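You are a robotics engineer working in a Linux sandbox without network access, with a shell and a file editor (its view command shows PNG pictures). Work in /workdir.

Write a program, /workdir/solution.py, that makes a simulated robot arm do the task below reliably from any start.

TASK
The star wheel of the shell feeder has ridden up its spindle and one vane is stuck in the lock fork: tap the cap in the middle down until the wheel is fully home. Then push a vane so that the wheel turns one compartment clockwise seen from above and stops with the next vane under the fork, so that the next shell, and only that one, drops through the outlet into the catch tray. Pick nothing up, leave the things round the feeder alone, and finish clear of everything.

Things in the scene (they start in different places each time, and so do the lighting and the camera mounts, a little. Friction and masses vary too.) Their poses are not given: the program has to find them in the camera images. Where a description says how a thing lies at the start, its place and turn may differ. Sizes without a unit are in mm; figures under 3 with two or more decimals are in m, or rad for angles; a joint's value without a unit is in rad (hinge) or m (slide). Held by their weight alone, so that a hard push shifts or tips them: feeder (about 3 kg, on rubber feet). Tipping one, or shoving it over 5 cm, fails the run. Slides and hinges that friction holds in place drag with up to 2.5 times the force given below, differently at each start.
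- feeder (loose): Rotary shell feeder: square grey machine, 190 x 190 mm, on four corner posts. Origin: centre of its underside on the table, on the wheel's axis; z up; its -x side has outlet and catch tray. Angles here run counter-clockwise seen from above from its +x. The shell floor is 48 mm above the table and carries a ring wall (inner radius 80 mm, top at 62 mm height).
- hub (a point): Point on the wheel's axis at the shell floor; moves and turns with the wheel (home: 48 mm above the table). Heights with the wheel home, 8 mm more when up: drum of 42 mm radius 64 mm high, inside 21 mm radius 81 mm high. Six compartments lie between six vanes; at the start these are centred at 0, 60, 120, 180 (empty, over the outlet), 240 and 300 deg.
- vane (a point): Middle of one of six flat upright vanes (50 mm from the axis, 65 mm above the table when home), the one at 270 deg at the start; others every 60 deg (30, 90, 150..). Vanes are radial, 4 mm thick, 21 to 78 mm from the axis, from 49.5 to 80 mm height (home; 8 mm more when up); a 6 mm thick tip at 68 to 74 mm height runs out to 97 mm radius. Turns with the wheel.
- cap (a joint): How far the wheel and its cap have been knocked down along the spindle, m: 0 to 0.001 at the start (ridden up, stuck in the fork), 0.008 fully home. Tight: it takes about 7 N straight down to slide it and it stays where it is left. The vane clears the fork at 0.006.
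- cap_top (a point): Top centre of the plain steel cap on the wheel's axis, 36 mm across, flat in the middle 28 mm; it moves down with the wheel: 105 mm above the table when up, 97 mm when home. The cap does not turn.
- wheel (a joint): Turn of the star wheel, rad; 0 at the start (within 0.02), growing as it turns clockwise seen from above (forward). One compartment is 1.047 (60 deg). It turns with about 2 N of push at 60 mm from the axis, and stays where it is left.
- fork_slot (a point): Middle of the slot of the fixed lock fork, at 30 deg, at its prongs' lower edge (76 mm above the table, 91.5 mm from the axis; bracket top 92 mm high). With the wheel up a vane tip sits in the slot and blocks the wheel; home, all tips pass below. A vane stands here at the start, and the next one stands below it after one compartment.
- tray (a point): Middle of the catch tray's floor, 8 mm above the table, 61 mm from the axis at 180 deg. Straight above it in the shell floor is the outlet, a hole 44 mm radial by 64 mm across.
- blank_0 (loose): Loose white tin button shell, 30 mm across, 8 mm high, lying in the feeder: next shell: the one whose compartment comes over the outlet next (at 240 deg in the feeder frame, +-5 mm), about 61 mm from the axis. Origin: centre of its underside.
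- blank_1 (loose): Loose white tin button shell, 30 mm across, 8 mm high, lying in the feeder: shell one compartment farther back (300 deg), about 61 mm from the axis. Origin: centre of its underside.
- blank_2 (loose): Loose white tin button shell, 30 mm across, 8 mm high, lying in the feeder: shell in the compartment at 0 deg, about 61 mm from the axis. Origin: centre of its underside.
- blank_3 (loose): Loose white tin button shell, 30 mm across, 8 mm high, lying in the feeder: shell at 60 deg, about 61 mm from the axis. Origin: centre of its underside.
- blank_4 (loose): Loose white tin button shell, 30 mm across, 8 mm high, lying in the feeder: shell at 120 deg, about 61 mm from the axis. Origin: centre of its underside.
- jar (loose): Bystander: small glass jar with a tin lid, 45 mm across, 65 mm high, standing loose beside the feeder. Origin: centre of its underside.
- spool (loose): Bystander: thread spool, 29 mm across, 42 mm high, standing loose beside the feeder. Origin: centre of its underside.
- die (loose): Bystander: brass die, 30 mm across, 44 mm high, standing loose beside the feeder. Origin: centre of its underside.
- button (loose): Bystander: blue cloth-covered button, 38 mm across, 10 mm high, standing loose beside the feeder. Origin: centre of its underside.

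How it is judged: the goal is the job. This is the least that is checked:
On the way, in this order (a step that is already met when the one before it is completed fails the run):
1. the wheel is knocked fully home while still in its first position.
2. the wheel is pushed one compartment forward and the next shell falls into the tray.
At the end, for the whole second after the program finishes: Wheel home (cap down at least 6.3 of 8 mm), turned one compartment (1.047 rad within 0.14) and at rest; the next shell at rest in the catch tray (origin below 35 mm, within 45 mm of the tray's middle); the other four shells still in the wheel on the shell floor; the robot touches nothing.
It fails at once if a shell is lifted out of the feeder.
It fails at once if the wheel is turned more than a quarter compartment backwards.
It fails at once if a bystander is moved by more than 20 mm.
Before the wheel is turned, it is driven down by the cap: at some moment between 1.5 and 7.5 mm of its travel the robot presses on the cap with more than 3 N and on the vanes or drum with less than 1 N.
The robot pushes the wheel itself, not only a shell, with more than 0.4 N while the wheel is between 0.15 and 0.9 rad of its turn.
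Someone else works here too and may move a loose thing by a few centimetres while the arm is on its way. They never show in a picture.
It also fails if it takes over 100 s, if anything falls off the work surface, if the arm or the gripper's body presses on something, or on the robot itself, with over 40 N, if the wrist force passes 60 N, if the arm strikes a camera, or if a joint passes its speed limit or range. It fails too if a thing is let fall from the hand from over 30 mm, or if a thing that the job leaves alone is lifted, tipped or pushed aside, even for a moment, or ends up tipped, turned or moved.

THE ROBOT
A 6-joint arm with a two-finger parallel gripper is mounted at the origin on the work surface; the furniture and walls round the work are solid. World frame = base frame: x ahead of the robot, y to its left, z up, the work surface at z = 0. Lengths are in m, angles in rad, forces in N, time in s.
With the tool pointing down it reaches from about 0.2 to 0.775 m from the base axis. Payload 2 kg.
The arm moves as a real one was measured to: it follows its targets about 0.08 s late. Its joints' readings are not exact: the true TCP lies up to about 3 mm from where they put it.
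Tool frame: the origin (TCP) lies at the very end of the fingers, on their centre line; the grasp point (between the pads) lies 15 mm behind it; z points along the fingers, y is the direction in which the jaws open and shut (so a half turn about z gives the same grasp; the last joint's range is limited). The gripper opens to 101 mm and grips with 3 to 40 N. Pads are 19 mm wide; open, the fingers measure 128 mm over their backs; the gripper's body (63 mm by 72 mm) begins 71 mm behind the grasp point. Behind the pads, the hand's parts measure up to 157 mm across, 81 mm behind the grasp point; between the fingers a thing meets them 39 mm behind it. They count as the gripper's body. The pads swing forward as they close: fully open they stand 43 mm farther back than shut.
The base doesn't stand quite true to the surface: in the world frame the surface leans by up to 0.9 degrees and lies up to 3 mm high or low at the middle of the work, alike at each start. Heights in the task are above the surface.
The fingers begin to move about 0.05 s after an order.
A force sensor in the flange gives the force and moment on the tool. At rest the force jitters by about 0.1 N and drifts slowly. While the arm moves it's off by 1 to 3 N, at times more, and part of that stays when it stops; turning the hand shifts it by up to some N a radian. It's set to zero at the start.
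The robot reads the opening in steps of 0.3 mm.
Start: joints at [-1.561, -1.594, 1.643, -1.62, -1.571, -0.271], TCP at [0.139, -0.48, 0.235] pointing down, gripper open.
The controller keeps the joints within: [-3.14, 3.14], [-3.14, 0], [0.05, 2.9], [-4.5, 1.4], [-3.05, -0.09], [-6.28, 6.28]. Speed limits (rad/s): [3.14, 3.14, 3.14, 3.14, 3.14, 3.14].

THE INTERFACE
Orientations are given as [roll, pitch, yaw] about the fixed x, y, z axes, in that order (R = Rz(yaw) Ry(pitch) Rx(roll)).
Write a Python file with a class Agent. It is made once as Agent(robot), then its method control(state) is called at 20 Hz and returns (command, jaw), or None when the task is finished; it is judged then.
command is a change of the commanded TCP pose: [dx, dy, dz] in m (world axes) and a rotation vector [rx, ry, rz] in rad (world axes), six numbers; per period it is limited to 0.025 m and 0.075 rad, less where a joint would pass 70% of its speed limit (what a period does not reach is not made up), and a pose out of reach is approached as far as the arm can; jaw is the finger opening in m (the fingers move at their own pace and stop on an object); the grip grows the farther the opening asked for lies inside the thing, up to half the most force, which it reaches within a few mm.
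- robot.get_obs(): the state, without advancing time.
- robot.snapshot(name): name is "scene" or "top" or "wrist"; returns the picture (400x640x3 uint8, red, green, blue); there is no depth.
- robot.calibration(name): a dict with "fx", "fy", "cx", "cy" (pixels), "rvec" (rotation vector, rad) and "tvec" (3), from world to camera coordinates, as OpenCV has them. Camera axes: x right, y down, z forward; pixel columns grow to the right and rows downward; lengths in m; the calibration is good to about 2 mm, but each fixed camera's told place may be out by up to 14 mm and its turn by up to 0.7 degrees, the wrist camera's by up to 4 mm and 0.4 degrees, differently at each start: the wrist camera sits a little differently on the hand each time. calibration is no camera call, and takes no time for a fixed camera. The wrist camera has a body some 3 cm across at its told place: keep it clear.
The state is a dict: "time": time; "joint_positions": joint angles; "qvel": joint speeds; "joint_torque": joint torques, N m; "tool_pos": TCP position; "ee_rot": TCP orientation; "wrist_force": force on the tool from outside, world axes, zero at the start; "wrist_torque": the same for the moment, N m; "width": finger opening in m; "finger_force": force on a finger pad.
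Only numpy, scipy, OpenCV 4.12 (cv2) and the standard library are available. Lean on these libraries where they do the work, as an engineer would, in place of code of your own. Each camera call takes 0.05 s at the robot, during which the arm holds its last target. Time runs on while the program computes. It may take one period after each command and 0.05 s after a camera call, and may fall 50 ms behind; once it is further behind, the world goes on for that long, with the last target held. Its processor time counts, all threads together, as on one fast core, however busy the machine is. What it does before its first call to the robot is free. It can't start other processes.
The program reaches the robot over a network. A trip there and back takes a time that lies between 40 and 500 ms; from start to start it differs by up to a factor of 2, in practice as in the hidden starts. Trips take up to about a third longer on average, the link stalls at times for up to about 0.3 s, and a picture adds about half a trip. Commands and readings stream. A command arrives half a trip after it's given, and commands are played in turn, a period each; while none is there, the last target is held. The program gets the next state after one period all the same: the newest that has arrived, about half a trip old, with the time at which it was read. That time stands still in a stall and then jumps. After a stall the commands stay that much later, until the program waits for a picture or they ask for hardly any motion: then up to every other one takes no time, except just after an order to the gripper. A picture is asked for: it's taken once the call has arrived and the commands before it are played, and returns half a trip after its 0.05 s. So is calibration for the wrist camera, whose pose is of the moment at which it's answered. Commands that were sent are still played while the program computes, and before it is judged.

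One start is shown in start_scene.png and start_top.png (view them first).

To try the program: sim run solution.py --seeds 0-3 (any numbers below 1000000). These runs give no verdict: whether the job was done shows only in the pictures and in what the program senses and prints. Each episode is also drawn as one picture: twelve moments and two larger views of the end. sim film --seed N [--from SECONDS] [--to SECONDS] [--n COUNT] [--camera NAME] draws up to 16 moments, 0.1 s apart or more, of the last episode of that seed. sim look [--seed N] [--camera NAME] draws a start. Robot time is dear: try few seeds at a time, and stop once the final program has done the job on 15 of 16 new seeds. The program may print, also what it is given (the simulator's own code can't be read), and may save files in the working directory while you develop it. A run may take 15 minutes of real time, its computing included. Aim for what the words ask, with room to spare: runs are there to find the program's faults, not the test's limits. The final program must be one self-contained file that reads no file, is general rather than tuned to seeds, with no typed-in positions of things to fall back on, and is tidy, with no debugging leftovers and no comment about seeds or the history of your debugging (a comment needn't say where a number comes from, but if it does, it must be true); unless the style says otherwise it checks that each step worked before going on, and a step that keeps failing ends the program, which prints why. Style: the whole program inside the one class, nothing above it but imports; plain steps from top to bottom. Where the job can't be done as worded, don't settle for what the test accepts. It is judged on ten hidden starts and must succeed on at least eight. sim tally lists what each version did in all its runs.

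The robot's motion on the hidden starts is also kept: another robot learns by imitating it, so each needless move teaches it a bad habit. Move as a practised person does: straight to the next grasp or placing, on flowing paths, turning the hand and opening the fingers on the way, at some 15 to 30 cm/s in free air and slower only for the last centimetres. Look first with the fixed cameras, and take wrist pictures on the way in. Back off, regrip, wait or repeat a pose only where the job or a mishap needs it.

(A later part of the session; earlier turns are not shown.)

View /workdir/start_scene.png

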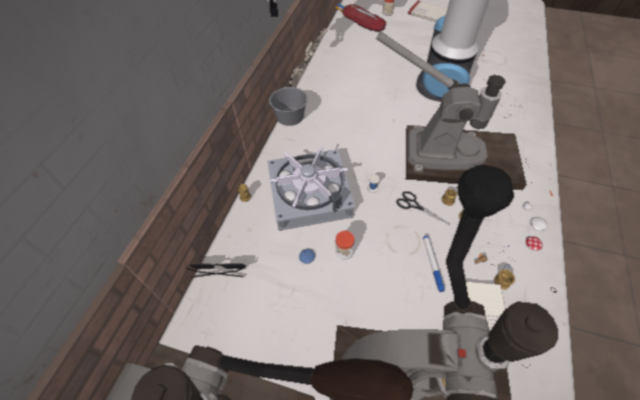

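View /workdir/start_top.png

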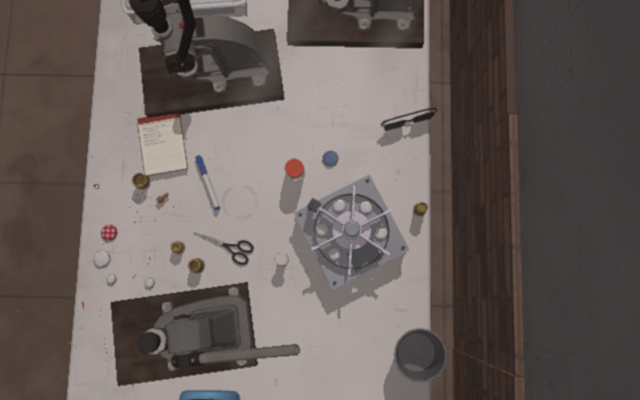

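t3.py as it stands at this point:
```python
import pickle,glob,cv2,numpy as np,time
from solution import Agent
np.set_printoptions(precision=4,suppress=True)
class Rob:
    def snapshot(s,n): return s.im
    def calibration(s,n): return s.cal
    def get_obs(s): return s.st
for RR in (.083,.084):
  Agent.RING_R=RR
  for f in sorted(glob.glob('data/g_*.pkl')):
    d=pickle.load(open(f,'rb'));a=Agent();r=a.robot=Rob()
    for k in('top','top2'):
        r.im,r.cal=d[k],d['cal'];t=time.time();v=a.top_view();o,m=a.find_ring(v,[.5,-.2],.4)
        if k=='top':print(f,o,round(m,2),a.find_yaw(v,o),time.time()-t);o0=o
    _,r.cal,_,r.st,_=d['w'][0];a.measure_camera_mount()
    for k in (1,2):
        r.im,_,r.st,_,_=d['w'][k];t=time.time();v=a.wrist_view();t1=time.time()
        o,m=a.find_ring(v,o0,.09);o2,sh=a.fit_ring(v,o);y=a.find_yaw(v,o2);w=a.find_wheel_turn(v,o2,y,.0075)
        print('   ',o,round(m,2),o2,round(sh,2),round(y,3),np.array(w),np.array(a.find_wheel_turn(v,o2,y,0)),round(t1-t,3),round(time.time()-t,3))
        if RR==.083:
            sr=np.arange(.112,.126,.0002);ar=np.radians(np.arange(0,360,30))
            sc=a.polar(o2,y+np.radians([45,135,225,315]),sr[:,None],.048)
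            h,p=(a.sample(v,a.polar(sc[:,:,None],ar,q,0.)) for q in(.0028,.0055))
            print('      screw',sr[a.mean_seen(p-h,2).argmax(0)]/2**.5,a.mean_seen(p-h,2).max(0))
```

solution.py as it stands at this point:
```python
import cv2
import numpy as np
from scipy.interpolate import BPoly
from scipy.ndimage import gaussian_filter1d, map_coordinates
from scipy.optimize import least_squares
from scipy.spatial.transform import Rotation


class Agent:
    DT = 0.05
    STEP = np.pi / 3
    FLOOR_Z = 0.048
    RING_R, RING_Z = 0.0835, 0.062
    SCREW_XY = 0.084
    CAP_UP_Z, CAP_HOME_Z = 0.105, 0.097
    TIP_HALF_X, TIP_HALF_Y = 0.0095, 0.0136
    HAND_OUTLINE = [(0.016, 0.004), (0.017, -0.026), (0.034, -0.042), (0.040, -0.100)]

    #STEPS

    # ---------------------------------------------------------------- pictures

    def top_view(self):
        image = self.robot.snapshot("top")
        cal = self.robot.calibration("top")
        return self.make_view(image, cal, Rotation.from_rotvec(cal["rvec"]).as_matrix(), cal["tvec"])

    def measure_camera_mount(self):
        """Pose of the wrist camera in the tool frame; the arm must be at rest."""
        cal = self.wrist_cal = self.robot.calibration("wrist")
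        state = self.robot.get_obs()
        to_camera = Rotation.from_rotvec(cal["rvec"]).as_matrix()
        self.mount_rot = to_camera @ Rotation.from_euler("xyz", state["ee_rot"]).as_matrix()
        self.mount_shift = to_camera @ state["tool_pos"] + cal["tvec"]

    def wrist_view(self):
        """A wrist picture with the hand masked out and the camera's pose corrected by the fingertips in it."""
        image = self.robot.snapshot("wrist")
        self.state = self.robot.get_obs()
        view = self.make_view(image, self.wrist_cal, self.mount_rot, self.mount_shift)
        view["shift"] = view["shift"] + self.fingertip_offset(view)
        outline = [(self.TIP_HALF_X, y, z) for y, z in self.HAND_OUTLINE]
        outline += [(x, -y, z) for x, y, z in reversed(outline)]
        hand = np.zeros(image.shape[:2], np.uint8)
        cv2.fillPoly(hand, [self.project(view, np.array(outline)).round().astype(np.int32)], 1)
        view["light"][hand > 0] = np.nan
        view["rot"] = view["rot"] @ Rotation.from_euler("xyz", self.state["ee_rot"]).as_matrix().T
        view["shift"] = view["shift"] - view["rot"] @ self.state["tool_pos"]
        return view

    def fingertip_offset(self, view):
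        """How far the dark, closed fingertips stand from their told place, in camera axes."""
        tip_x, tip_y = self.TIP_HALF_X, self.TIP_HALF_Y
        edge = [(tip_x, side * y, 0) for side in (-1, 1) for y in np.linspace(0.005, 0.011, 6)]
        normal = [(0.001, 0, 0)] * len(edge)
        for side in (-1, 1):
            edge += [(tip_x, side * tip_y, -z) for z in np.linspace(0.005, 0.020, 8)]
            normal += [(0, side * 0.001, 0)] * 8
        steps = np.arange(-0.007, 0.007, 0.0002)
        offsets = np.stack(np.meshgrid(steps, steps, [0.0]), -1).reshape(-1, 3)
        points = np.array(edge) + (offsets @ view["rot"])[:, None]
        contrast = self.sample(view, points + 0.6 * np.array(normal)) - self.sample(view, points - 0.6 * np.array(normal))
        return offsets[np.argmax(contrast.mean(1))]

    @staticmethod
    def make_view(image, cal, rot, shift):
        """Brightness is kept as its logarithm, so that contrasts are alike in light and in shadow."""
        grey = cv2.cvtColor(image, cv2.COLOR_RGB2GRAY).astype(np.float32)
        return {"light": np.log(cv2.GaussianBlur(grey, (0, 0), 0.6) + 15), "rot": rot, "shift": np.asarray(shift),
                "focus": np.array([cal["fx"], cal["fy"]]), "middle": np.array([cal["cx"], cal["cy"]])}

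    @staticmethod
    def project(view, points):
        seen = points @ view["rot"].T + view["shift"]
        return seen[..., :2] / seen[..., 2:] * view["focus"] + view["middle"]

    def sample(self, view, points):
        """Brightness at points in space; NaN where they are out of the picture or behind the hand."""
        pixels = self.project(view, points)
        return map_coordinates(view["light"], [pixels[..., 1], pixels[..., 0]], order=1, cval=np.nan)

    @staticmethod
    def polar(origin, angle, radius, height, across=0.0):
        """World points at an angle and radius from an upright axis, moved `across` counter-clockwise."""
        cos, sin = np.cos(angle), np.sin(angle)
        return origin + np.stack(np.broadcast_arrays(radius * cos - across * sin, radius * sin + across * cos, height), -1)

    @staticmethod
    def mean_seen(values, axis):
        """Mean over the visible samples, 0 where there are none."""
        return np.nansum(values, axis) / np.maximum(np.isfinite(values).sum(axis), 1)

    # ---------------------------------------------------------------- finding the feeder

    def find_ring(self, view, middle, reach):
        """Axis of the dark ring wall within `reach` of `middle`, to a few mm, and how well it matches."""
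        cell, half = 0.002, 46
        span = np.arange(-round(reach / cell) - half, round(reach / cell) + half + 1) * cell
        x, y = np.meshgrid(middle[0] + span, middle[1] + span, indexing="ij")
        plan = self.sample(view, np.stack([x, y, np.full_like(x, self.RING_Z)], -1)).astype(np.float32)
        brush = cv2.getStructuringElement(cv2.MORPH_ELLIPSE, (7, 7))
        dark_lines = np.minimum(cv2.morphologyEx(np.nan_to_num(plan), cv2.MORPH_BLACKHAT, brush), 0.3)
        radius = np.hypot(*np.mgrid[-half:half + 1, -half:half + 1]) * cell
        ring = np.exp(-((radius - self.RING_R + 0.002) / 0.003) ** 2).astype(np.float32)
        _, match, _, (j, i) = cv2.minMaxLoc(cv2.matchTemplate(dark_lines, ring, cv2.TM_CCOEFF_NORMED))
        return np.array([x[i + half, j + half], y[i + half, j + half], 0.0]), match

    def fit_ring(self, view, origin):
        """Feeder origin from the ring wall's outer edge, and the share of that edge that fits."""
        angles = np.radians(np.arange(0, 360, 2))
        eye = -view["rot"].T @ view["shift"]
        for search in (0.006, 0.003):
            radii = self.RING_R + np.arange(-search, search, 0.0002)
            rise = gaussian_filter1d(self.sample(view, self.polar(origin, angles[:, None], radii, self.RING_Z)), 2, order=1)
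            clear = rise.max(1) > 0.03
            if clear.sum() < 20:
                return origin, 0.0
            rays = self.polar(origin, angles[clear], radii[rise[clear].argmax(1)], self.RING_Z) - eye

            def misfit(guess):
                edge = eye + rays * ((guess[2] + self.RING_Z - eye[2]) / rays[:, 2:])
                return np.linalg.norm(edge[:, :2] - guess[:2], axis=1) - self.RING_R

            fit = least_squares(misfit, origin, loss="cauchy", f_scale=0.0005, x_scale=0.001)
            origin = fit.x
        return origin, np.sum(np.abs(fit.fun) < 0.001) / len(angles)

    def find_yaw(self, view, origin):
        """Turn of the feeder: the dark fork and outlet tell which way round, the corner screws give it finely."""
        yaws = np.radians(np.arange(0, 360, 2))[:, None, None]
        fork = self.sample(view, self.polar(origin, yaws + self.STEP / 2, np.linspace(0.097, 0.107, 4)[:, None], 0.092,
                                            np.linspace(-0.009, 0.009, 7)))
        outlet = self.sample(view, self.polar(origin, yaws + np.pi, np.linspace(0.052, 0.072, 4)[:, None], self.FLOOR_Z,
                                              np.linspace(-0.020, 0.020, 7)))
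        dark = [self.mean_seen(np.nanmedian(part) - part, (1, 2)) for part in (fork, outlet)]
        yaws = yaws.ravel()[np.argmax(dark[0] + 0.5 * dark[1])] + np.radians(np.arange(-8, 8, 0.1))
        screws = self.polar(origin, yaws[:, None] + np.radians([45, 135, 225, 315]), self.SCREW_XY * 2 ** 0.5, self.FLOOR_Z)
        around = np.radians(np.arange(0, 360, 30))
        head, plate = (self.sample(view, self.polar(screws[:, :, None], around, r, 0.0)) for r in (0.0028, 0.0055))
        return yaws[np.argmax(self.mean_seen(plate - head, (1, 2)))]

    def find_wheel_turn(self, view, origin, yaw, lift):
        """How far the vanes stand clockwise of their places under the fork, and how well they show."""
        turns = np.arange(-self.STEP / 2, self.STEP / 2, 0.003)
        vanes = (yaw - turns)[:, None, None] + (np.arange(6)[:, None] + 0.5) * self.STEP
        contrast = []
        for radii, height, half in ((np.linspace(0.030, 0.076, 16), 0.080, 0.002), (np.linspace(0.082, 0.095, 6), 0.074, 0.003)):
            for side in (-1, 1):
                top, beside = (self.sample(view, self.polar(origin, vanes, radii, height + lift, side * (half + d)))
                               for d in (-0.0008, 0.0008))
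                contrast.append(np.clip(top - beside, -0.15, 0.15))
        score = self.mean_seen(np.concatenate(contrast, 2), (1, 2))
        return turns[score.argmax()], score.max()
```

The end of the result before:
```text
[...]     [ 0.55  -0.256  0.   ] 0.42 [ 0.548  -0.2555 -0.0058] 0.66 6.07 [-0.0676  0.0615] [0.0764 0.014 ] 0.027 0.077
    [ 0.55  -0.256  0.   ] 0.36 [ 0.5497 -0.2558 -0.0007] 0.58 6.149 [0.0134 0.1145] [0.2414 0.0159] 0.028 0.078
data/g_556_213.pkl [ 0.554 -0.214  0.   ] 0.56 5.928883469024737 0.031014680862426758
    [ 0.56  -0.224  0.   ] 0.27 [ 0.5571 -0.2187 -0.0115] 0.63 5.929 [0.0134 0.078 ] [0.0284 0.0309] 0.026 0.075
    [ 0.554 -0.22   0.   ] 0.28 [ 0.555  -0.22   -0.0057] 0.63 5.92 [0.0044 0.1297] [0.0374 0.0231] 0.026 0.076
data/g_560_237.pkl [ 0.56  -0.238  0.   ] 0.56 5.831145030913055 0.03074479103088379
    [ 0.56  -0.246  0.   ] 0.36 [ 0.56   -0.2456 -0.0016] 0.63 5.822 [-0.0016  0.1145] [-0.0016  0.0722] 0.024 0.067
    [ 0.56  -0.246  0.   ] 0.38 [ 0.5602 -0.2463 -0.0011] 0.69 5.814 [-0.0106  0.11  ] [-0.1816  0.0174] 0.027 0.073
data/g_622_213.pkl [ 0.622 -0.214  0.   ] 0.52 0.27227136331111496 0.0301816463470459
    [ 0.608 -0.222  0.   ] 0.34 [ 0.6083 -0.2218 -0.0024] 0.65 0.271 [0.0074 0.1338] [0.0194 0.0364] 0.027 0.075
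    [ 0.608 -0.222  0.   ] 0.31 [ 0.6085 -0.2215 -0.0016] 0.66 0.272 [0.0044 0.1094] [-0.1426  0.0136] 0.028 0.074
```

```bash
cd /workdir; python3 - <<'E'
s=open('solution.py').read()
a=s.index('    def fit_ring');b=s.index('    def find_yaw')
s=s[:a]+'''    def fit_ring(self, view, origin):
        """Feeder origin that best puts the ring wall's two edges on edges in the picture, and how well they show."""
        angles = np.radians(np.arange(0, 360, 4))
        for step, probe in ((0.002, 0.0015), (0.0007, 0.0008), (0.00025, 0.0006)):
            guesses = origin + np.mgrid[-3:4, -3:4, -3:4].reshape(3, -1).T * step * np.array([1, 1, 1.5])
            contrast = []
            for radius, height, away in ((self.RING_OUTER, self.RING_Z, probe), (self.RING_INNER, self.FLOOR_Z, -probe)):
                beside, wall = (self.sample(view, self.polar(guesses[:, None], angles, radius + d, height)) for d in (away, -away))
                contrast.append(np.clip(beside - wall, -0.3, 0.3))
            score = self.mean_seen(np.concatenate(contrast, 1), 1)
            origin = guesses[score.argmax()]
        return origin, score.max()

'''+s[b:]
s=s.replace("RING_R, RING_Z = 0.0835, 0.062","RING_INNER, RING_OUTER, RING_Z = 0.0802, 0.0832, 0.062").replace("SCREW_XY = 0.084","SCREW_XY = 0.085").replace("(radius - self.RING_R + 0.002)","(radius - self.RING_INNER - 0.001)")
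open('solution.py','w').write(s)
E
cat > draw.py <<'E'
import numpy as np,cv2
def overlay(a,im,v,o,yaw,turn,lift):
    im=cv2.resize(im,None,fx=1,fy=1).copy()
    im[np.isnan(v['light'])]//=2; im[np.isnan(v['light']),2]+=60
    an=np.radians(np.arange(0,360,5))
    P=[a.polar(o,an,a.RING_OUTER,.062),a.polar(o,an,a.RING_INNER,.048),a.polar(o,yaw+np.radians([45,135,225,315]),.085*2**.5,.048),a.polar(o,an[::4],.018,.095+lift),a.polar(o,np.array([yaw+np.pi/6]),.102,.092)]
    for k in range(6): P.append(a.polar(o,yaw-turn+(k+.5)*np.pi/3,np.linspace(.025,.078,8),.08+lift))
    for p in a.project(v,np.vstack(P)): cv2.circle(im,tuple((p*16).astype(int)),14,(255,0,0),-1,cv2.LINE_AA,4)
    return im
E
cat > t3.py <<'E'
import pickle,glob,cv2,numpy as np,time
from solution import Agent
from draw import overlay
np.set_printoptions(precision=4,suppress=True)
class Rob:
    def snapshot(s,n): return s.im
    def calibration(s,n): return s.cal
    def get_obs(s): return s.st
A=[]
for f in sorted(glob.glob('data/g_*.pkl')):
    d=pickle.load(open(f,'rb'));a=Agent();r=a.robot=Rob()
    r.im,r.cal=d['top'],d['cal'];t=time.time();v=a.top_view();o0,m=a.find_ring(v,[.5,-.2],.4)
    print(f,o0,round(m,2),a.find_yaw(v,o0),time.time()-t)
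    _,r.cal,_,r.st,_=d['w'][0];a.measure_camera_mount()
    for k in (1,2):
        r.im,_,r.st,_,_=d['w'][k];t=time.time();v=a.wrist_view();t1=time.time()
        o,m=a.find_ring(v,o0,.09);o2,sh=a.fit_ring(v,o);y=a.find_yaw(v,o2);w=a.find_wheel_turn(v,o2,y,.0075)
        print('   ',a.fingertip_offset(a.make_view(r.im,r.cal,a.mount_rot,a.mount_shift)),o,round(m,2),o2,round(sh,2),round(y,3),np.array(w),np.array(a.find_wheel_turn(v,o2,y,0)),round(t1-t,3),round(time.time()-t,3))
    A.append(overlay(a,r.im,v,o2,y,w[0],.0075))
cv2.imwrite('a.png',np.vstack([np.hstack(A[:3]),np.hstack(A[3:])])[...,::-1])
E
python3 t3.py
```

View /workdir/a.png

```text
data/g_474_259.pkl [ 0.474 -0.26   0.   ] 0.56 5.813691738393111 0.043541669845581055
    [0.0022 0.006  0.    ] [ 0.49  -0.264  0.   ] 0.35 [ 0.4902 -0.2622 -0.0037] 0.24 5.805 [-0.0106  0.1058] [0.0074 0.0331] 0.027 0.123
    [0.0024 0.002  0.    ] [ 0.49 -0.26  0.  ] 0.3 [ 0.49   -0.2589 -0.0026] 0.26 5.805 [-0.0106  0.1049] [-0.0526  0.0268] 0.028 0.119
data/g_550_157.pkl [ 0.55  -0.158  0.   ] 0.65 0.2827433388230809 0.034424781799316406
    [-0.0006  0.0006  0.    ] [ 0.548 -0.152  0.   ] 0.46 [ 0.5473 -0.1527  0.    ] 0.27 0.279 [0.0074 0.0985] [0.0224 0.0542] 0.027 0.114
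    [-0.0004  0.0006  0.    ] [ 0.548 -0.152  0.   ] 0.32 [ 0.548  -0.1527 -0.0005] 0.25 0.281 [0.0074 0.0984] [-0.1726  0.0194] 0.026 0.118
data/g_550_259.pkl [ 0.55 -0.26  0.  ] 0.65 6.162757588791977 0.028674602508544922
    [0.0018 0.0002 0.    ] [ 0.55  -0.256  0.   ] 0.46 [ 0.5495 -0.2558  0.0023] 0.27 6.152 [0.0134 0.1026] [0.0074 0.0634] 0.027 0.118
    [0.002  0.0004 0.    ] [ 0.55  -0.256  0.   ] 0.38 [ 0.55   -0.2565  0.0026] 0.26 6.154 [0.0164 0.1057] [0.2294 0.0215] 0.027 0.119
data/g_556_213.pkl [ 0.556 -0.214  0.   ] 0.64 5.928883469024737 0.030762195587158203
    [-0.0016  0.001   0.    ] [ 0.558 -0.224  0.   ] 0.34 [ 0.5563 -0.2205 -0.0025] 0.24 5.927 [0.0104 0.1227] [0.0134 0.0646] 0.023 0.108
    [-0.0024  0.0008  0.    ] [ 0.556 -0.22   0.   ] 0.34 [ 0.5552 -0.2207 -0.0027] 0.25 5.929 [0.0104 0.1267] [0.0314 0.0291] 0.023 0.103
data/g_560_237.pkl [ 0.56  -0.238  0.   ] 0.61 5.831145030913055 0.02329254150390625
    [-0.003  -0.0004  0.    ] [ 0.56  -0.246  0.   ] 0.42 [ 0.5603 -0.2463  0.0027] 0.26 5.821 [-0.0046  0.1064] [-0.0046  0.0826] 0.021 0.097
    [-0.003  -0.0004  0.    ] [ 0.56  -0.246  0.   ] 0.42 [ 0.5605 -0.247   0.0023] 0.26 5.822 [-0.0016  0.0991] [0.0194 0.0247] 0.024 0.108
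data/g_622_213.pkl [ 0.622 -0.214  0.   ] 0.57 0.27227136331111496 0.026109695434570312
    [ 0.0024 -0.0008  0.    ] [ 0.608 -0.222  0.   ] 0.39 [ 0.6089 -0.2223  0.0014] 0.25 0.272 [0.0074 0.1293] [0.0224 0.0402] 0.023 0.104
    [ 0.0024 -0.0008  0.    ] [ 0.61  -0.222  0.   ] 0.35 [ 0.6089 -0.222   0.0014] 0.23 0.272 [0.0044 0.1074] [0.0284 0.022 ] 0.024 0.107
```

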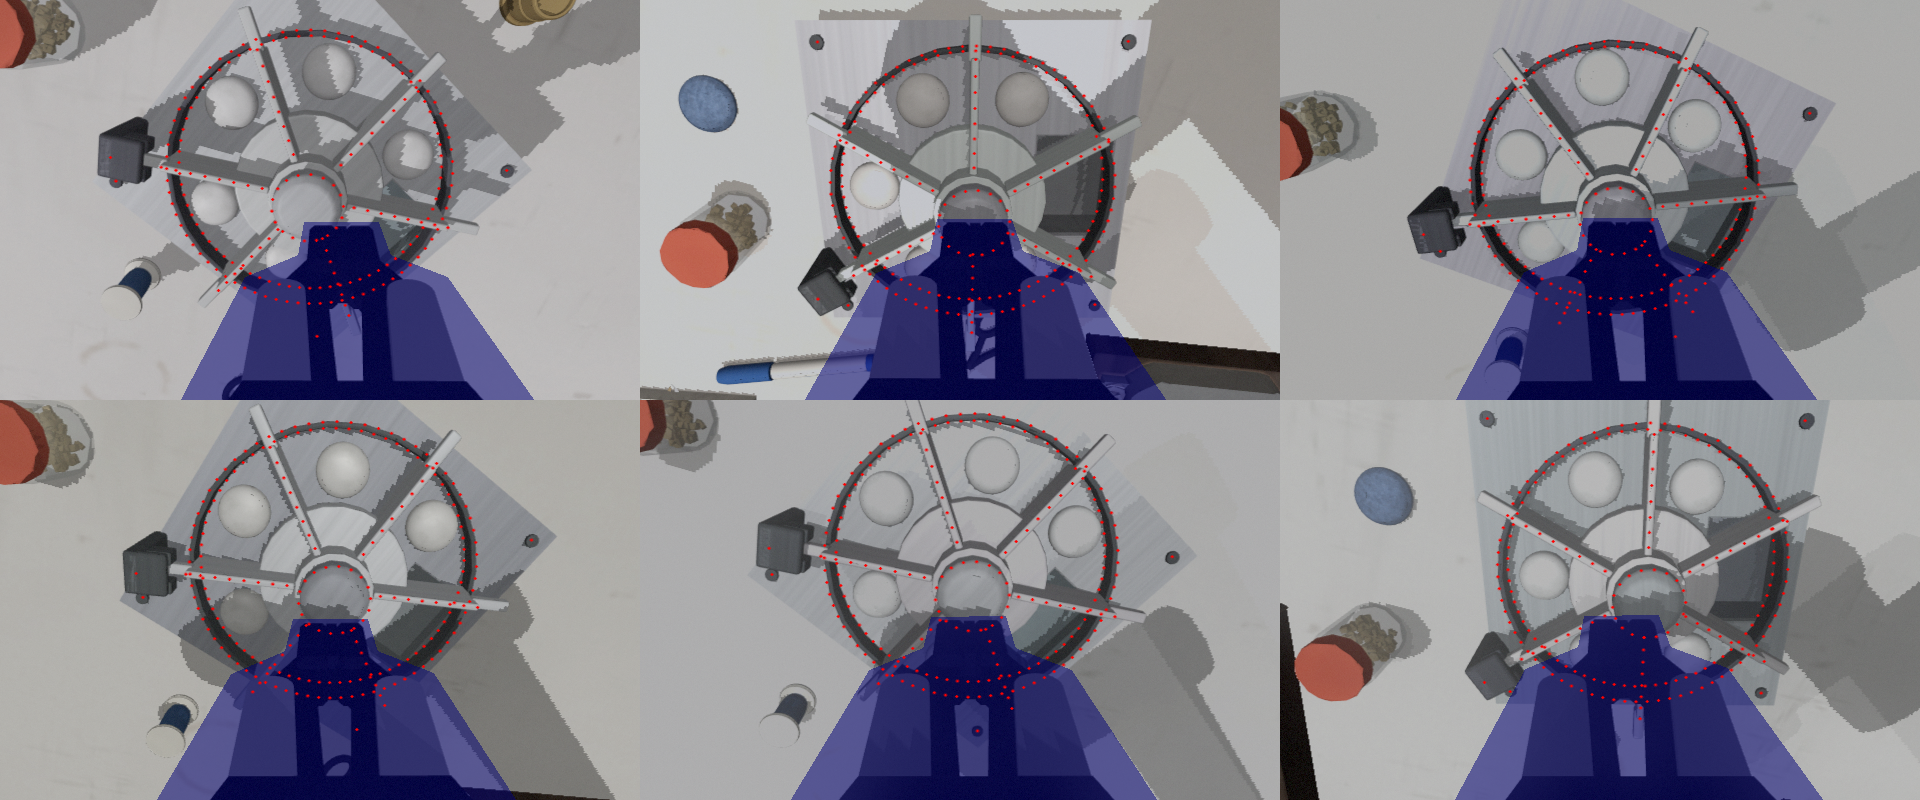

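```bash
cd /workdir; cat > exp_steps.txt <<'E'
    def __init__(self, robot):
        self.robot = robot
        self.steps = self.run()
        self.log=[]

    def control(self, state):
        self.state = state
        c=next(self.steps, None)
        self.log.append((self.target.copy(),state))
        return c

    def send(self,p):
        d=p-self.target;self.target=p
        return np.r_[d,0,0,0],0.0
    def move(s,p,T):
        p=np.array(p);p0=s.target.copy();n=int(T*20)
        for i in range(1,n+1):
            u=i/n
            yield s.send(p0+(p-p0)*(u**3*(10-15*u+6*u*u)))
    def run(self):
        import pickle
        self.target=self.state['tool_pos'].copy()
        v=self.top_view();o,m=self.find_ring(v,[.5,-.2],.4)
        self.measure_camera_mount()
        yield from self.move(o+[0,0,.145],2.6)
        v=self.wrist_view();o,m=self.find_ring(v,o,.09);o,sh=self.fit_ring(v,o);print(o,m,sh)
        yield from self.move(o+[0,0,.112],.8)
        while -0+self.state['wrist_force'][2]<28 and self.target[2]>o[2]+.088:
            p=self.target.copy();p[2]=max(p[2]-.0002,self.state['tool_pos'][2]-(.003 if p[2]>o[2]+.101 else .0012) -max(0,self.state['wrist_force'][2])*.00003)
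            p[2]=min(p[2],self.target[2])
            yield self.send(p)
            if self.state['time']>25:break
        for i in range(15): yield self.send(self.target)
        yield from self.move(self.target+[0,0,.003],1.5)
        yield from self.move(self.target+[0,0,.02],.8)
        pickle.dump((o,self.log),open('/workdir/data/p_%d.pkl'%(o[0]*1000),'wb'))
E
python3 -c "
open('exp.py','w').write(open('solution.py').read().replace('    #STEPS\n',open('exp_steps.txt').read()))"; sim run exp.py --seeds 0-1
python3 -c "
import pickle,glob,numpy as np
for f in glob.glob('data/p_*'):
    o,L=pickle.load(open(f,'rb'));print(f,o)
    for p,st in L[66::3]: print('%.2f %.2f %.2f'%(st['time'],(p[2]-o[2])*1e3,(st['tool_pos'][2]-o[2])*1e3),st['wrist_force'].round(1),st['width'],st['finger_force'])
"
```

```text
seed 0: ran (15.14 s, 0.05 s of it while the program computed)
  peaks (forces smoothed over 0.04 s; joint_speed as a share of its limit): {'wrist_N': 33.75, 'joint_speed': 0.19}
  printed:
    [ 0.4613  -0.28425  0.0009 ] 0.4831770658493042 0.2591259721396626
seed 1: ran (19.51 s, 0.05 s of it while the program computed)
  peaks (forces smoothed over 0.04 s; joint_speed as a share of its limit): {'wrist_N': 29.47, 'joint_speed': 0.23}
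  printed:
    [ 0.5494   -0.258     0.000675] 0.3685373365879059 0.23330575182921903
seed 0 drawn, picture: /workdir/pics/film_16_0.png
seed 1 drawn, picture: /workdir/pics/film_16_1.png
2 run
data/p_461.pkl [ 0.4613  -0.28425  0.0009 ]
4.48 112.07 132.93 [-0.2  0.7  0.3] -0.0 0.0
4.62 112.00 123.23 [-0.6 -0.1 -0.1] -0.0 0.0
4.78 111.80 114.53 [-0.5 -0.1 -0.5] -0.0 0.0
4.92 111.20 112.08 [-0.1  0.2 -0.2] -0.0 0.0
5.08 110.60 111.99 [-0.2  0.2  0.1] -0.0 0.0
5.22 110.00 111.77 [-0.2  0.1  0.1] -0.0 0.0
5.38 109.40 111.17 [-0.2  0.5  0.1] -0.0 0.0
5.53 108.80 110.53 [-0.  -0.1 -0.1] -0.0 0.0
5.68 108.20 109.93 [0.  0.1 0.4] -0.0 0.0
5.83 107.60 109.37 [-0.1  0.1  0. ] -0.0 0.0
5.98 107.00 108.73 [-0.1  0.2  0.3] -0.0 0.0
6.13 106.40 108.13 [-0.3  0.3 -0.1] -0.0 0.0
6.28 105.80 107.54 [-0.4  0.3 -0.3] -0.0 0.0
6.43 105.20 106.93 [-0.1  0.2  0.2] -0.0 0.0
6.58 104.60 106.33 [-0.   0.3  0.3] -0.0 0.0
6.73 104.00 105.84 [-0.8  1.2  4. ] 0.0 1.8378260033114202
6.87 103.40 105.67 [-3.   3.1  9.9] 0.0 4.865727144460834
7.03 102.80 105.18 [-3.   2.9  9.7] 0.0 4.858333206011594
7.18 102.20 104.55 [-3.3  3.3 10.1] 0.0 4.858864505822567
7.33 101.60 103.95 [-2.9  2.9  9.6] 0.0 4.858629460777593
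7.48 101.00 103.35 [-2.5  2.8  9.7] 0.0 4.858598200316919
7.63 101.00 102.75 [-2.5  2.9  9.9] 0.0 4.85868476327596
7.78 100.67 102.15 [-2.3  3.2  9.4] 0.0 4.858892763422773
7.93 100.16 101.65 [-2.1  3.   9.7] 0.0 4.844794155033014
8.08 100.11 101.61 [-2.2  2.9  9.8] 0.0 4.847814059412485
8.23 99.72 101.22 [-2.5  2.8 10.3] 0.0 4.8589094897397445
8.38 99.28 100.79 [-2.9  2.7 10.2] 0.0 4.84549115273694
8.53 99.20 100.71 [-3.   2.6 10.3] 0.0 4.848379598097381
8.68 98.81 100.31 [-3.   2.4 10. ] 0.0 4.856897967383702
8.82 98.41 99.91 [-2.8  2.6 10. ] 0.0 4.846553970583045
8.98 98.27 99.78 [-3.   2.5 10.4] 0.0 4.852091589291376
9.13 97.86 99.36 [-3.   2.5 10.2] 0.0 4.857304305132857
9.28 97.50 99.02 [-2.9  2.5 10.3] 0.0 4.8467083720061055
9.43 97.36 98.87 [-3.   2.5 10.3] 0.0 4.850616282874398
9.58 96.93 98.43 [-2.9  2.3 10.1] 0.0 4.85498753394495
9.72 96.63 98.19 [-3.6  2.7 12. ] 0.0 5.864060469084507
9.88 96.51 98.13 [-4.1  3.1 14.2] 0.0 6.940229785122938
10.03 96.17 97.98 [-6.   5.  20.4] 0.0 10.002979551181852
10.18 96.07 97.93 [-6.5  5.5 22.2] 0.0 10.903626359504415
10.32 95.92 97.88 [-7.3  6.3 25.1] 0.0 12.128724864376466
10.48 95.79 97.80 [-8.1  7.3 28.3] 0.0 13.81530907790875
10.63 95.79 97.79 [-8.5  7.4 29.2] 0.0 14.181393549297354
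10.78 95.79 97.73 [-9.4  8.  31.6] 0.0 15.422266103246471
10.93 95.79 97.72 [-9.4  8.3 31.9] 0.0 15.651716882545088
11.07 95.79 97.72 [-9.7  8.5 31.9] 0.0 15.636217284339864
11.22 95.79 97.72 [-9.3  8.4 32.1] 0.0 15.636939625880899
11.38 95.85 97.72 [-9.7  8.3 31.9] 0.0 15.635004265815411
11.53 96.05 97.72 [-9.5  8.3 32. ] 0.0 15.635095809571453
11.67 96.42 97.72 [-9.6  8.2 31.9] 0.0 15.581864435014872
11.82 96.92 97.75 [-8.9  8.1 30.7] 0.0 14.88474532856344
11.97 97.48 97.80 [-7.8  6.8 26.8] 0.0 13.143114107806468
12.13 98.01 97.91 [-6.3  5.5 20.9] 0.0 10.252532754402637
12.28 98.43 98.01 [-4.7  4.  15.2] 0.0 7.411191394558045
12.43 98.69 98.17 [-2.9  2.5  8.4] 0.0 3.974743277303787
12.58 98.78 98.35 [-0.9  1.   3.2] 0.0 1.4645653484558352
12.73 98.84 98.53 [-0.3  0.3  0.4] 0.0 0.09973246960782944
12.88 100.86 98.70 [0.1 0.4 0.4] -0.0 0.0
13.03 106.47 98.78 [0.1 0.2 0.3] -0.0 0.0
13.18 113.29 98.96 [0.  0.4 0.1] -0.0 0.0
13.33 117.82 101.42 [-0.7  0.1 -0.5] -0.0 0.0
13.48 118.79 107.23 [-0.9  0.7 -0.5] -0.0 0.0
data/p_549.pkl [ 0.5494   -0.258     0.000675]
4.68 112.07 137.90 [0.1 0.4 0.1] -0.0 0.0
4.83 112.00 127.62 [0.1 0.5 0.7] -0.0 0.0
4.98 112.00 117.51 [-0.5 -0.7  0.7] -0.0 0.0
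5.13 111.47 112.49 [0.7 0.7 0.5] -0.0 0.0
5.28 110.87 111.95 [0.1 1.  0.5] -0.0 0.0
5.44 110.27 111.99 [0.3 0.8 1. ] -0.0 0.0
5.58 109.67 111.64 [-0.   0.9  0.8] -0.0 0.0
5.73 109.07 111.04 [-0.1  0.8  0.7] -0.0 0.0
5.89 108.47 110.40 [-0.3  0.5  0.3] -0.0 0.0
6.04 107.87 109.84 [-0.1  0.3  0.6] -0.0 0.0
6.17 107.27 109.34 [-0.4  0.2  0.4] -0.0 0.0
6.34 106.67 108.63 [-0.8  0.7  0.2] -0.0 0.0
6.48 106.07 108.07 [-0.   0.4  0.1] -0.0 0.0
6.64 105.47 107.44 [0.1 0.5 0.4] -0.0 0.0
6.79 104.87 106.84 [0.4 0.4 0.3] -0.0 0.0
6.94 104.27 106.24 [0.5 0.8 0.7] -0.0 0.19549795903344602
7.08 103.67 106.00 [-1.3  1.6  7. ] 0.0 3.0946588857386814
7.24 103.07 105.77 [-3.   2.6 10.5] 0.0 5.100429931553663
7.38 102.47 105.25 [-3.3  2.4 10.9] 0.0 5.091322062908148
7.53 101.87 104.65 [-3.5  2.5 10.4] 0.0 5.076579667711485
7.69 101.27 104.02 [-3.2  2.3 10.5] 0.0 5.0583420241309796
7.83 100.87 103.45 [-3.2  2.5 10.9] 0.0 5.038698276921423
7.97 100.87 102.91 [-2.5  2.1 10.8] 0.0 5.018179328080805
8.14 100.68 102.21 [-2.7  2.5 11. ] 0.0 4.986768638682406
8.29 100.15 101.67 [-3.1  2.5 10.8] 0.0 4.943407871242016
8.44 100.10 101.62 [-3.1  2.5 10.7] 0.0 4.931032452677755
8.58 100.06 101.58 [-3.1  2.5 10.6] 0.0 4.945023916334321
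8.74 99.55 101.04 [-2.9  2.2 10.5] 0.0 4.896488252052222
8.89 99.32 100.84 [-2.9  2.2 10.4] 0.0 4.804268556436
9.04 99.31 100.82 [-3.1  2.4 10.4] 0.0 4.816392297007042
9.19 98.93 100.45 [-3.   2.3 10.7] 0.0 4.849574800218761
9.33 98.59 100.11 [-3.   2.6 10.5] 0.0 4.8386978659164015
9.47 98.53 100.05 [-3.   2.4 10.6] 0.0 4.836276103587807
9.63 98.34 99.85 [-2.9  2.7 10.4] 0.0 4.849702698020337
9.78 97.92 99.44 [-3.3  2.6 10.7] 0.0 4.842156324048119
9.93 97.77 99.29 [-3.   2.7 10.5] 0.0 4.83657725680132
10.09 97.64 99.16 [-3.1  2.5 10.5] 0.0 4.844428543237882
10.24 97.23 98.75 [-2.9  2.3 10.5] 0.0 4.844011294253505
10.38 97.10 98.67 [-3.5  2.7 12.5] 0.0 5.913716264167306
10.54 97.03 98.64 [-4.   3.  13.6] 0.0 6.446727410766471
10.69 96.79 98.52 [-5.2  3.9 17.5] 0.0 8.460086946622596
10.84 96.71 98.48 [-5.7  4.2 19. ] 0.0 9.213147460104665
10.97 96.68 98.47 [-5.7  4.4 19.7] 0.0 9.365775522328477
11.14 96.55 98.41 [-6.4  5.  21.8] 0.0 10.629157348212175
11.29 96.49 98.38 [-6.6  5.  22.9] 0.0 11.124748172733234
11.43 96.48 98.37 [-7.3  5.3 23. ] 0.0 11.203482707333023
11.59 96.41 98.34 [-7.5  5.3 24.4] 0.0 11.89468665640561
11.74 96.38 98.33 [-7.5  5.7 25.1] 0.0 12.221055500795046
11.88 96.37 98.32 [-7.7  5.7 24.9] 0.0 12.244996774807078
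12.03 96.33 98.30 [-7.7  5.7 25.8] 0.0 12.584398354301811
12.18 96.31 98.29 [-8.1  5.8 26.1] 0.0 12.79002042596403
12.34 96.31 98.29 [-8.1  5.8 26.1] 0.0 12.850378467264818
12.48 96.29 98.29 [-8.3  5.9 26.7] 0.0 12.988805907771166
12.64 96.28 98.28 [-8.5  6.  26.9] 0.0 13.131784818069718
12.78 96.27 98.28 [-8.4  6.2 27. ] 0.0 13.136121499301225
12.94 96.26 98.28 [-8.4  6.  27.2] 0.0 13.252856358194549
13.08 96.25 98.27 [-8.5  6.2 27.4] 0.0 13.298981680818542
13.24 96.25 98.27 [-8.5  5.9 27.5] 0.0 13.344183197114035
13.37 96.24 98.27 [-8.3  6.2 27.6] 0.0 13.358421777011245
13.54 96.24 98.27 [-8.5  6.3 27.6] 0.0 13.429006767401006
13.69 96.23 98.27 [-8.5  6.3 27.7] 0.0 13.472171290777624
13.82 96.23 98.26 [-8.6  6.4 27.6] 0.0 13.472135806077858
13.98 96.22 98.26 [-8.6  6.3 27.9] 0.0 13.497679273023095
14.14 96.22 98.26 [-8.9  6.2 27.8] 0.0 13.528752388029375
14.29 96.22 98.26 [-8.5  6.7 27.9] 0.0 13.563728001590789
14.43 96.22 98.26 [-8.6  6.3 27.6] 0.0 13.572215548638269
14.58 96.22 98.25 [-8.9  6.3 27.7] 0.0 13.57753173009769
14.73 96.22 98.25 [-8.8  6.6 27.9] 0.0 13.616748932872724
14.89 96.22 98.26 [-8.6  6.4 27.6] 0.0 13.614195413574635
15.04 96.22 98.25 [-8.5  6.4 28. ] 0.0 13.618880691501545
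15.18 96.22 98.26 [-8.7  6.3 27.8] 0.0 13.618677120230132
15.34 96.22 98.25 [-8.5  6.4 27.7] 0.0 13.618427497603989
15.48 96.22 98.26 [-8.7  6.3 27.8] 0.0 13.61806782981148
15.64 96.24 98.26 [-8.8  6.4 27.9] 0.0 13.618082479915756
15.78 96.39 98.26 [-8.5  6.4 27.8] 0.0 13.617094133314822
15.93 96.71 98.26 [-8.8  6.3 27.9] 0.0 13.618055057886522
16.08 97.17 98.26 [-8.5  6.2 27.6] 0.0 13.499988634396587
16.23 97.72 98.29 [-8.3  5.9 26.2] 0.0 12.744347698935599
16.38 98.26 98.36 [-7.1  5.1 22.8] 0.0 11.09527947679453
16.54 98.73 98.46 [-5.7  3.9 17.9] 0.0 8.556105177851805
16.68 99.04 98.58 [-4.1  2.9 12.7] 0.0 5.972979092384776
16.84 99.19 98.73 [-2.2  1.5  6.7] 0.0 3.1400590369048587
16.98 99.22 98.87 [-1.   0.5  3.1] 0.0 1.2012126802437706
17.14 100.19 99.03 [-0.1  0.   0.5] -0.0 0.09860565166755937
17.29 104.72 99.17 [0.  0.1 0.3] -0.0 0.0
17.44 111.54 99.21 [0.1 0.2 0.4] -0.0 0.0
17.59 117.15 99.70 [0.3 0.5 0.1] -0.0 0.0
17.74 119.17 103.17 [ 0.1  1.3 -0.5] -0.0 0.0
```

```bash
cd /workdir; cat > steps.txt <<'E'
    def __init__(self, robot):
        self.robot = robot
        self.steps = self.run()

    def control(self, state):
        self.state = state
        return next(self.steps, None)

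    # ---------------------------------------------------------------- the job

    def run(self):
        self.target, self.target_yaw = np.array(self.state["tool_pos"]), self.state["ee_rot"][2]

        # 1. Find the feeder from overhead.
        if not self.find_feeder_from_above():
            print("Stopped: the feeder is not to be seen in the top camera.")
            return
        self.measure_camera_mount()

        # 2. Go over the cap with the fingers shut, look closely, and knock it home.
        for _ in range(self.TRIES):
            fault = yield from self.knock_cap_home()
            if not fault:
                break
        else:
            yield from self.give_up(fault)
            return

        # 3. Push the wheel one compartment forward, rise clear, and see where it stands.
        for _ in range(self.TRIES):
            yield from self.push_wheel()
            view = self.wrist_view()
            if not self.find_feeder_closely(view):
                yield from self.give_up("the feeder is not to be seen after the push")
                return
            self.turn = self.measure_turn(view)
            if self.turn > self.STEP - self.TURN_TOLERANCE:
                break
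        if abs(self.turn - self.STEP) > self.TURN_TOLERANCE:
            yield from self.give_up(f"the wheel stands at {self.turn:.3f} rad, not at one compartment")
            return

        # 4. See that the next shell, and only that one, has dropped.
        print(f"Done: wheel home and turned {self.turn:.3f} rad.")

    def find_feeder_from_above(self):
        for _ in range(self.TRIES):
            view = self.top_view()
            eye = -view["rot"].T @ view["shift"]
            middle = eye - view["rot"][2] * eye[2] / view["rot"][2, 2]
            origin, match = self.find_ring(view, middle, 0.40)
            if match > 0.33:
                self.origin, self.yaw = origin, self.find_yaw(view, origin)
                return True
        return False

    def find_feeder_closely(self, view):
        origin, edges = self.fit_ring(view, self.find_ring(view, self.origin, 0.09)[0])
        if edges < 0.16:
            return False
        self.origin, self.yaw = origin, self.find_yaw(view, origin)
        return True

    def knock_cap_home(self):
        """Returns what went wrong, or None once the wheel is home and the fingertips are just above the cap."""
        for _ in range(self.TRIES):
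            hover = self.origin + [0, 0, self.HOVER_Z]
            yield from self.glide([[*(self.target + hover)[:2] / 2, max(self.target[2], hover[2])], hover], self.FREE_SPEED)
            if not self.find_feeder_closely(self.wrist_view(aim=True)):
                self.find_feeder_from_above()
            elif np.linalg.norm((self.origin - hover)[:2]) < 0.035:
                break
        else:
            return "the wrist camera does not find the feeder under the hand"

        cap = self.origin + [0, 0, self.CAP_UP_Z]
        yield from self.glide([cap + [0, 0, 0.025], cap + [0, 0, 0.006]], self.NEAR_SPEED, end_speed=self.PRESS_SPEED)
        stop_z = yield from self.press_down(cap[2])
        yield from self.glide([self.target + [0, 0, 0.014]], self.NEAR_SPEED)
        if stop_z is None:
            yield from self.glide([[*self.target[:2], hover[2]]], self.NEAR_SPEED)
            return "the cap was not felt to reach its stop"

        view = self.wrist_view(aim=True)
        if not self.find_feeder_closely(view):
            return "the feeder is not to be seen after the press"
        self.turn, as_home = self.find_wheel_turn(view, 0.0)
        if as_home < self.find_wheel_turn(view, self.CAP_UP_Z - self.CAP_HOME_Z)[1]:
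            return "the vanes still stand high after the press"
        self.table_z = stop_z - self.CAP_HOME_Z
        return None

    def press_down(self, cap_z):
        """Presses until the cap's stop is felt and returns the fingertips' height there, or None.

        Readings come late, so the target never goes more than SQUEEZE below the highest place where the stop
        can still be. The arm's give then bounds the force, however long the link stalls.
        """
        touch_z, unloaded = cap_z + 0.005, self.state["wrist_force"][2]
        for _ in range(round(5 / self.DT)):
            z, force = self.state["tool_pos"][2], self.state["wrist_force"][2] - unloaded
            if force < self.TOUCH_FORCE:
                touch_z = min(touch_z, z)
            if force > self.STOP_FORCE and z < cap_z - 0.002:
                return z
            if touch_z < cap_z - 0.009:
                break
            lowest = max(min(z, touch_z - self.LEAST_TRAVEL) - self.SQUEEZE, cap_z - 0.016)
            drop = np.clip(0.5 * (self.target[2] - lowest), 0, self.PRESS_SPEED * self.DT)
            yield self.command(self.target - [0, 0, drop], self.target_yaw)
        return None

    def push_wheel(self):
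        """Dips into the empty compartment, sweeps the vane ahead of it round to its next place, and rises clear."""
        base = np.array([*self.origin[:2], self.table_z])
        vane = self.yaw + 2.5 * self.STEP
        angles = np.linspace(vane - self.turn + self.STEP / 4, vane - self.STEP, 60)
        sweep = self.polar(base, angles, self.PUSH_RADIUS, self.PUSH_Z, self.TIP_HALF_Y + self.VANE_HALF)
        above = np.array([*sweep[0, :2], self.target[2]])
        dip = self.curve([above, above, sweep[0], sweep[6]])
        speeds = np.r_[np.linspace(self.NEAR_SPEED, self.PUSH_SPEED, len(dip)), np.full(len(sweep[7:]), self.PUSH_SPEED)]
        yield from self.follow(np.vstack([dip, sweep[7:]]), speeds)
        back = self.polar(np.zeros(3), self.yaw + np.pi, 0.008, 0.0)
        clear = self.polar(base, self.yaw + np.pi, 0.02, self.CLEAR_Z)
        yield from self.glide([self.target + back + [0, 0, 0.015], self.target + back + [0, 0, 0.07], clear], self.FREE_SPEED)

    def measure_turn(self, view):
        return self.STEP + self.find_wheel_turn(view, 0.0)[0]

    def give_up(self, reason):
        print(f"Stopped: {reason}.")
        yield from self.glide([[*self.target[:2], max(self.target[2], self.CLEAR_Z)]], self.NEAR_SPEED)

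    # ---------------------------------------------------------------- motion

    def command(self, position, yaw):
        change = np.r_[position - self.target, 0, 0, yaw - self.target_yaw]
        self.target, self.target_yaw = position, yaw
        return change, 0.0

    def curve(self, points):
        """Bezier curve from the present target, shaped by `points` and ending at the last."""
        return BPoly(np.vstack([self.target, *points])[:, None], [0, 1])(np.linspace(0, 1, 60))

    def glide(self, points, speed, end_speed=0.0):
        yield from self.follow(self.curve(points), speed, end_speed)

    def follow(self, path, speeds, end_speed=0.0):
        """Runs along a path with soft ramps, turning the hand square to the feeder on the way."""
        along = np.r_[0, np.cumsum(np.linalg.norm(np.diff(path, axis=0), axis=1))] + np.arange(len(path)) * 1e-9
        start_yaw = self.target_yaw
        swing = (self.yaw - np.pi / 2 - start_yaw + np.pi) % (2 * np.pi) - np.pi
        edges = np.linspace(0, along[-1], 400)
        places = (edges[1:] + edges[:-1]) / 2
        speed = np.minimum.reduce([np.interp(places, along, np.broadcast_to(speeds, along.shape)),
                                   self.RAMP * places ** (2 / 3), self.RAMP * (along[-1] - places) ** (2 / 3) + end_speed])
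        times = np.r_[0, np.cumsum(np.diff(edges) / speed)]
        periods = int(np.ceil(max(times[-1], 2 * abs(swing) / self.TURN_SPEED) / self.DT))
        for share in np.arange(1, periods + 1) / periods:
            place = np.interp(share * times[-1], times, edges)
            position = np.array([np.interp(place, along, axis) for axis in path.T])
            yield self.command(position, start_yaw + swing * (1 - np.cos(np.pi * share)) / 2)
E
python3 - <<'E'
s=open('solution.py').read()
s=s.replace('    #STEPS\n',open('steps.txt').read())
a=s.index('    DT = 0.05');b=s.index('    def __init__')
s=s[:a]+'''    """Knocks the shell feeder's wheel home with the shut fingertips, then pushes it one compartment on."""

    DT = 0.05
    TRIES = 3

    # The feeder; heights are above the table, with the wheel home.
    STEP = np.pi / 3
    FLOOR_Z = 0.048
    RING_INNER, RING_OUTER, RING_Z = 0.0802, 0.0832, 0.062
    SCREW_XY = 0.085
    VANE_HALF = 0.002
    CAP_UP_Z, CAP_HOME_Z, LEAST_TRAVEL = 0.105, 0.097, 0.007

    # The shut hand in the tool frame; the outline (y, z) is what it hides from the wrist camera.
    TIP_HALF_X, TIP_HALF_Y = 0.0095, 0.0136
    HAND_OUTLINE = [(0.016, 0.004), (0.017, -0.026), (0.034, -0.042), (0.036, -0.100)]

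    HOVER_Z, PUSH_Z, CLEAR_Z, PUSH_RADIUS = 0.145, 0.068, 0.180, 0.059
    FREE_SPEED, NEAR_SPEED, PUSH_SPEED, PRESS_SPEED, TURN_SPEED = 0.28, 0.15, 0.05, 0.014, 1.0
    RAMP = 2.2
    TOUCH_FORCE, STOP_FORCE, SQUEEZE = 3.5, 21.0, 0.002
    TURN_TOLERANCE = 0.06

'''+s[b:]
s=s.replace("from scipy.ndimage import gaussian_filter1d, map_coordinates\nfrom scipy.optimize import least_squares\n","from scipy.ndimage import map_coordinates\n")
s=s.replace('''    def wrist_view(self):
        """A wrist picture with the hand masked out and the camera's pose corrected by the fingertips in it."""''','''    def wrist_view(self, aim=False):
        """A wrist picture with the hand masked out. With `aim`, the fingertips in it correct the camera's place."""''')
s=s.replace('''        view["shift"] = view["shift"] + self.fingertip_offset(view)
''','''        if aim:
            self.mount_error = self.fingertip_offset(view)
        view["shift"] = view["shift"] + self.mount_error
''')
s=s.replace("def find_wheel_turn(self, view, origin, yaw, lift)","def find_wheel_turn(self, view, lift)").replace("vanes = (yaw - turns)","vanes = (self.yaw - turns)").replace("self.polar(origin, vanes,","self.polar(self.origin, vanes,")
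open('solution.py','w').write(s)
E
cat > hook.txt <<'E'


import pickle
Base=Agent
class Agent(Base):
    def __init__(s,robot):
        s.L=[];s.V=[];s.raw=[]
        class R:
            def snapshot(_,n):
                im=robot.snapshot(n);s.raw.append(im);return im
            def calibration(_,n): return robot.calibration(n)
            def get_obs(_): return robot.get_obs()
        super().__init__(R())
    def control(s,st):
        c=super().control(st)
        s.L.append((s.target.copy(),st))
        if c is None:
            name='%d_%d'%(s.origin[0]*1e4,-s.origin[1]*1e4);print('log',name)
            pickle.dump(dict(L=s.L,V=s.V,origin=s.origin,yaw=s.yaw,turn=getattr(s,'turn',0)),open('/workdir/data/r_%s.pkl'%name,'wb'))
        return c
    def find_feeder_from_above(s):
        r=super().find_feeder_from_above();print('top',r,s.origin.round(4),round(s.yaw,3));return r
    def fit_ring(s,v,o):
        r=super().fit_ring(v,o);s.e=r[1];return r
    def find_feeder_closely(s,v):
        r=super().find_feeder_closely(v)
        s.V.append((s.raw[-1],v,s.origin.copy(),s.yaw))
        print('t=%.1f'%s.state['time'],r,s.origin.round(4),'yaw %.3f edges %.2f'%(s.yaw,s.e),'mount',s.mount_error[:2].round(4));return r
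    def press_down(s,z):
        r=yield from super().press_down(z);print('stop-vs-vision',r and round((r-z+.008)*1e3,1));return r
E
cat > go.sh <<'E'
cat solution.py hook.txt > dev.py; sim run dev.py --seeds $1
E
cat > show.py <<'E'
import pickle,sys,glob,os,cv2,numpy as np
from solution import Agent
from draw import overlay
import matplotlib
E
python3 -c "import matplotlib" ; bash go.sh 0-3
```

```text
seed 0: ran (12.26 s, 0.22 s of it while the program computed)
  peaks (forces smoothed over 0.04 s; joint_speed as a share of its limit): {'wrist_N': 29.35, 'joint_speed': 0.38}
  printed:
    top True [ 0.4678 -0.2822  0.    ] 5.789
    t=3.1 True [ 4.627e-01 -2.842e-01  4.000e-04] yaw 5.793 edges 0.25 mount [0.0018 0.0018]
    stop-vs-vision 1.4
    t=6.4 True [ 0.4611 -0.2847  0.002 ] yaw 5.798 edges 0.25 mount [0.0018 0.0018]
    t=10.8 True [ 0.4611 -0.2856  0.0017] yaw 5.796 edges 0.26 mount [0.0018 0.0018]
    Done: wheel home and turned 1.034 rad.
    log 4611_2856
seed 1: ran (13.09 s, 0.2 s of it while the program computed)
  peaks (forces smoothed over 0.04 s; joint_speed as a share of its limit): {'wrist_N': 26.11, 'joint_speed': 0.22}
  printed:
    top True [ 0.5386 -0.2391  0.    ] 0.251
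    t=3.6 True [ 5.503e-01 -2.576e-01  3.000e-04] yaw 0.250 edges 0.24 mount [-0.002  0.001]
    stop-vs-vision 1.8
    t=7.2 True [ 0.5488 -0.2576  0.0017] yaw 0.251 edges 0.20 mount [-0.002   0.0008]
    t=11.6 True [ 0.5492 -0.2583  0.0014] yaw 0.250 edges 0.20 mount [-0.002   0.0008]
    Done: wheel home and turned 1.031 rad.
    log 5492_2582
seed 2: ran (16.33 s, 0.19 s of it while the program computed)
  peaks (forces smoothed over 0.04 s; joint_speed as a share of its limit): {'wrist_N': 27.65, 'joint_speed': 0.33}
  printed:
    top True [ 0.5529 -0.2099  0.    ] 5.871
    t=3.7 True [ 0.5429 -0.2116 -0.0009] yaw 1.152 edges 0.24 mount [0.0018 0.002 ]
    stop-vs-vision 2.6
    t=9.9 True [ 0.5407 -0.2129  0.    ] yaw 5.866 edges 0.24 mount [0.0016 0.002 ]
    t=14.8 True [ 5.409e-01 -2.129e-01 -4.000e-04] yaw 5.868 edges 0.23 mount [0.0016 0.002 ]
    Done: wheel home and turned 1.028 rad.
    log 5409_2129
seed 3: ran (12.8 s, 0.21 s of it while the program computed)
  peaks (forces smoothed over 0.04 s; joint_speed as a share of its limit): {'wrist_N': 25.23, 'joint_speed': 0.22}
  printed:
    top True [ 0.5961 -0.243   0.    ] 0.084
    t=3.5 True [ 0.5961 -0.233   0.0021] yaw 0.077 edges 0.23 mount [ 0.0008 -0.0006]
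    stop-vs-vision 0.0
    t=7.2 True [ 0.5944 -0.234   0.0034] yaw 0.079 edges 0.25 mount [ 0.0008 -0.0004]
    t=11.4 True [ 0.5948 -0.2347  0.0026] yaw 0.077 edges 0.24 mount [ 0.0008 -0.0004]
    Done: wheel home and turned 1.034 rad.
    log 5948_2346
seed 0 drawn, picture: /workdir/pics/film_20_0.png
seed 1 drawn, picture: /workdir/pics/film_20_1.png
seed 2 drawn, picture: /workdir/pics/film_20_2.png
seed 3 drawn, picture: /workdir/pics/film_20_3.png
4 run
Traceback (most recent call last):
  File "<string>", line 1, in <module>
    import matplotlib
ModuleNotFoundError: No module named 'matplotlib'
```

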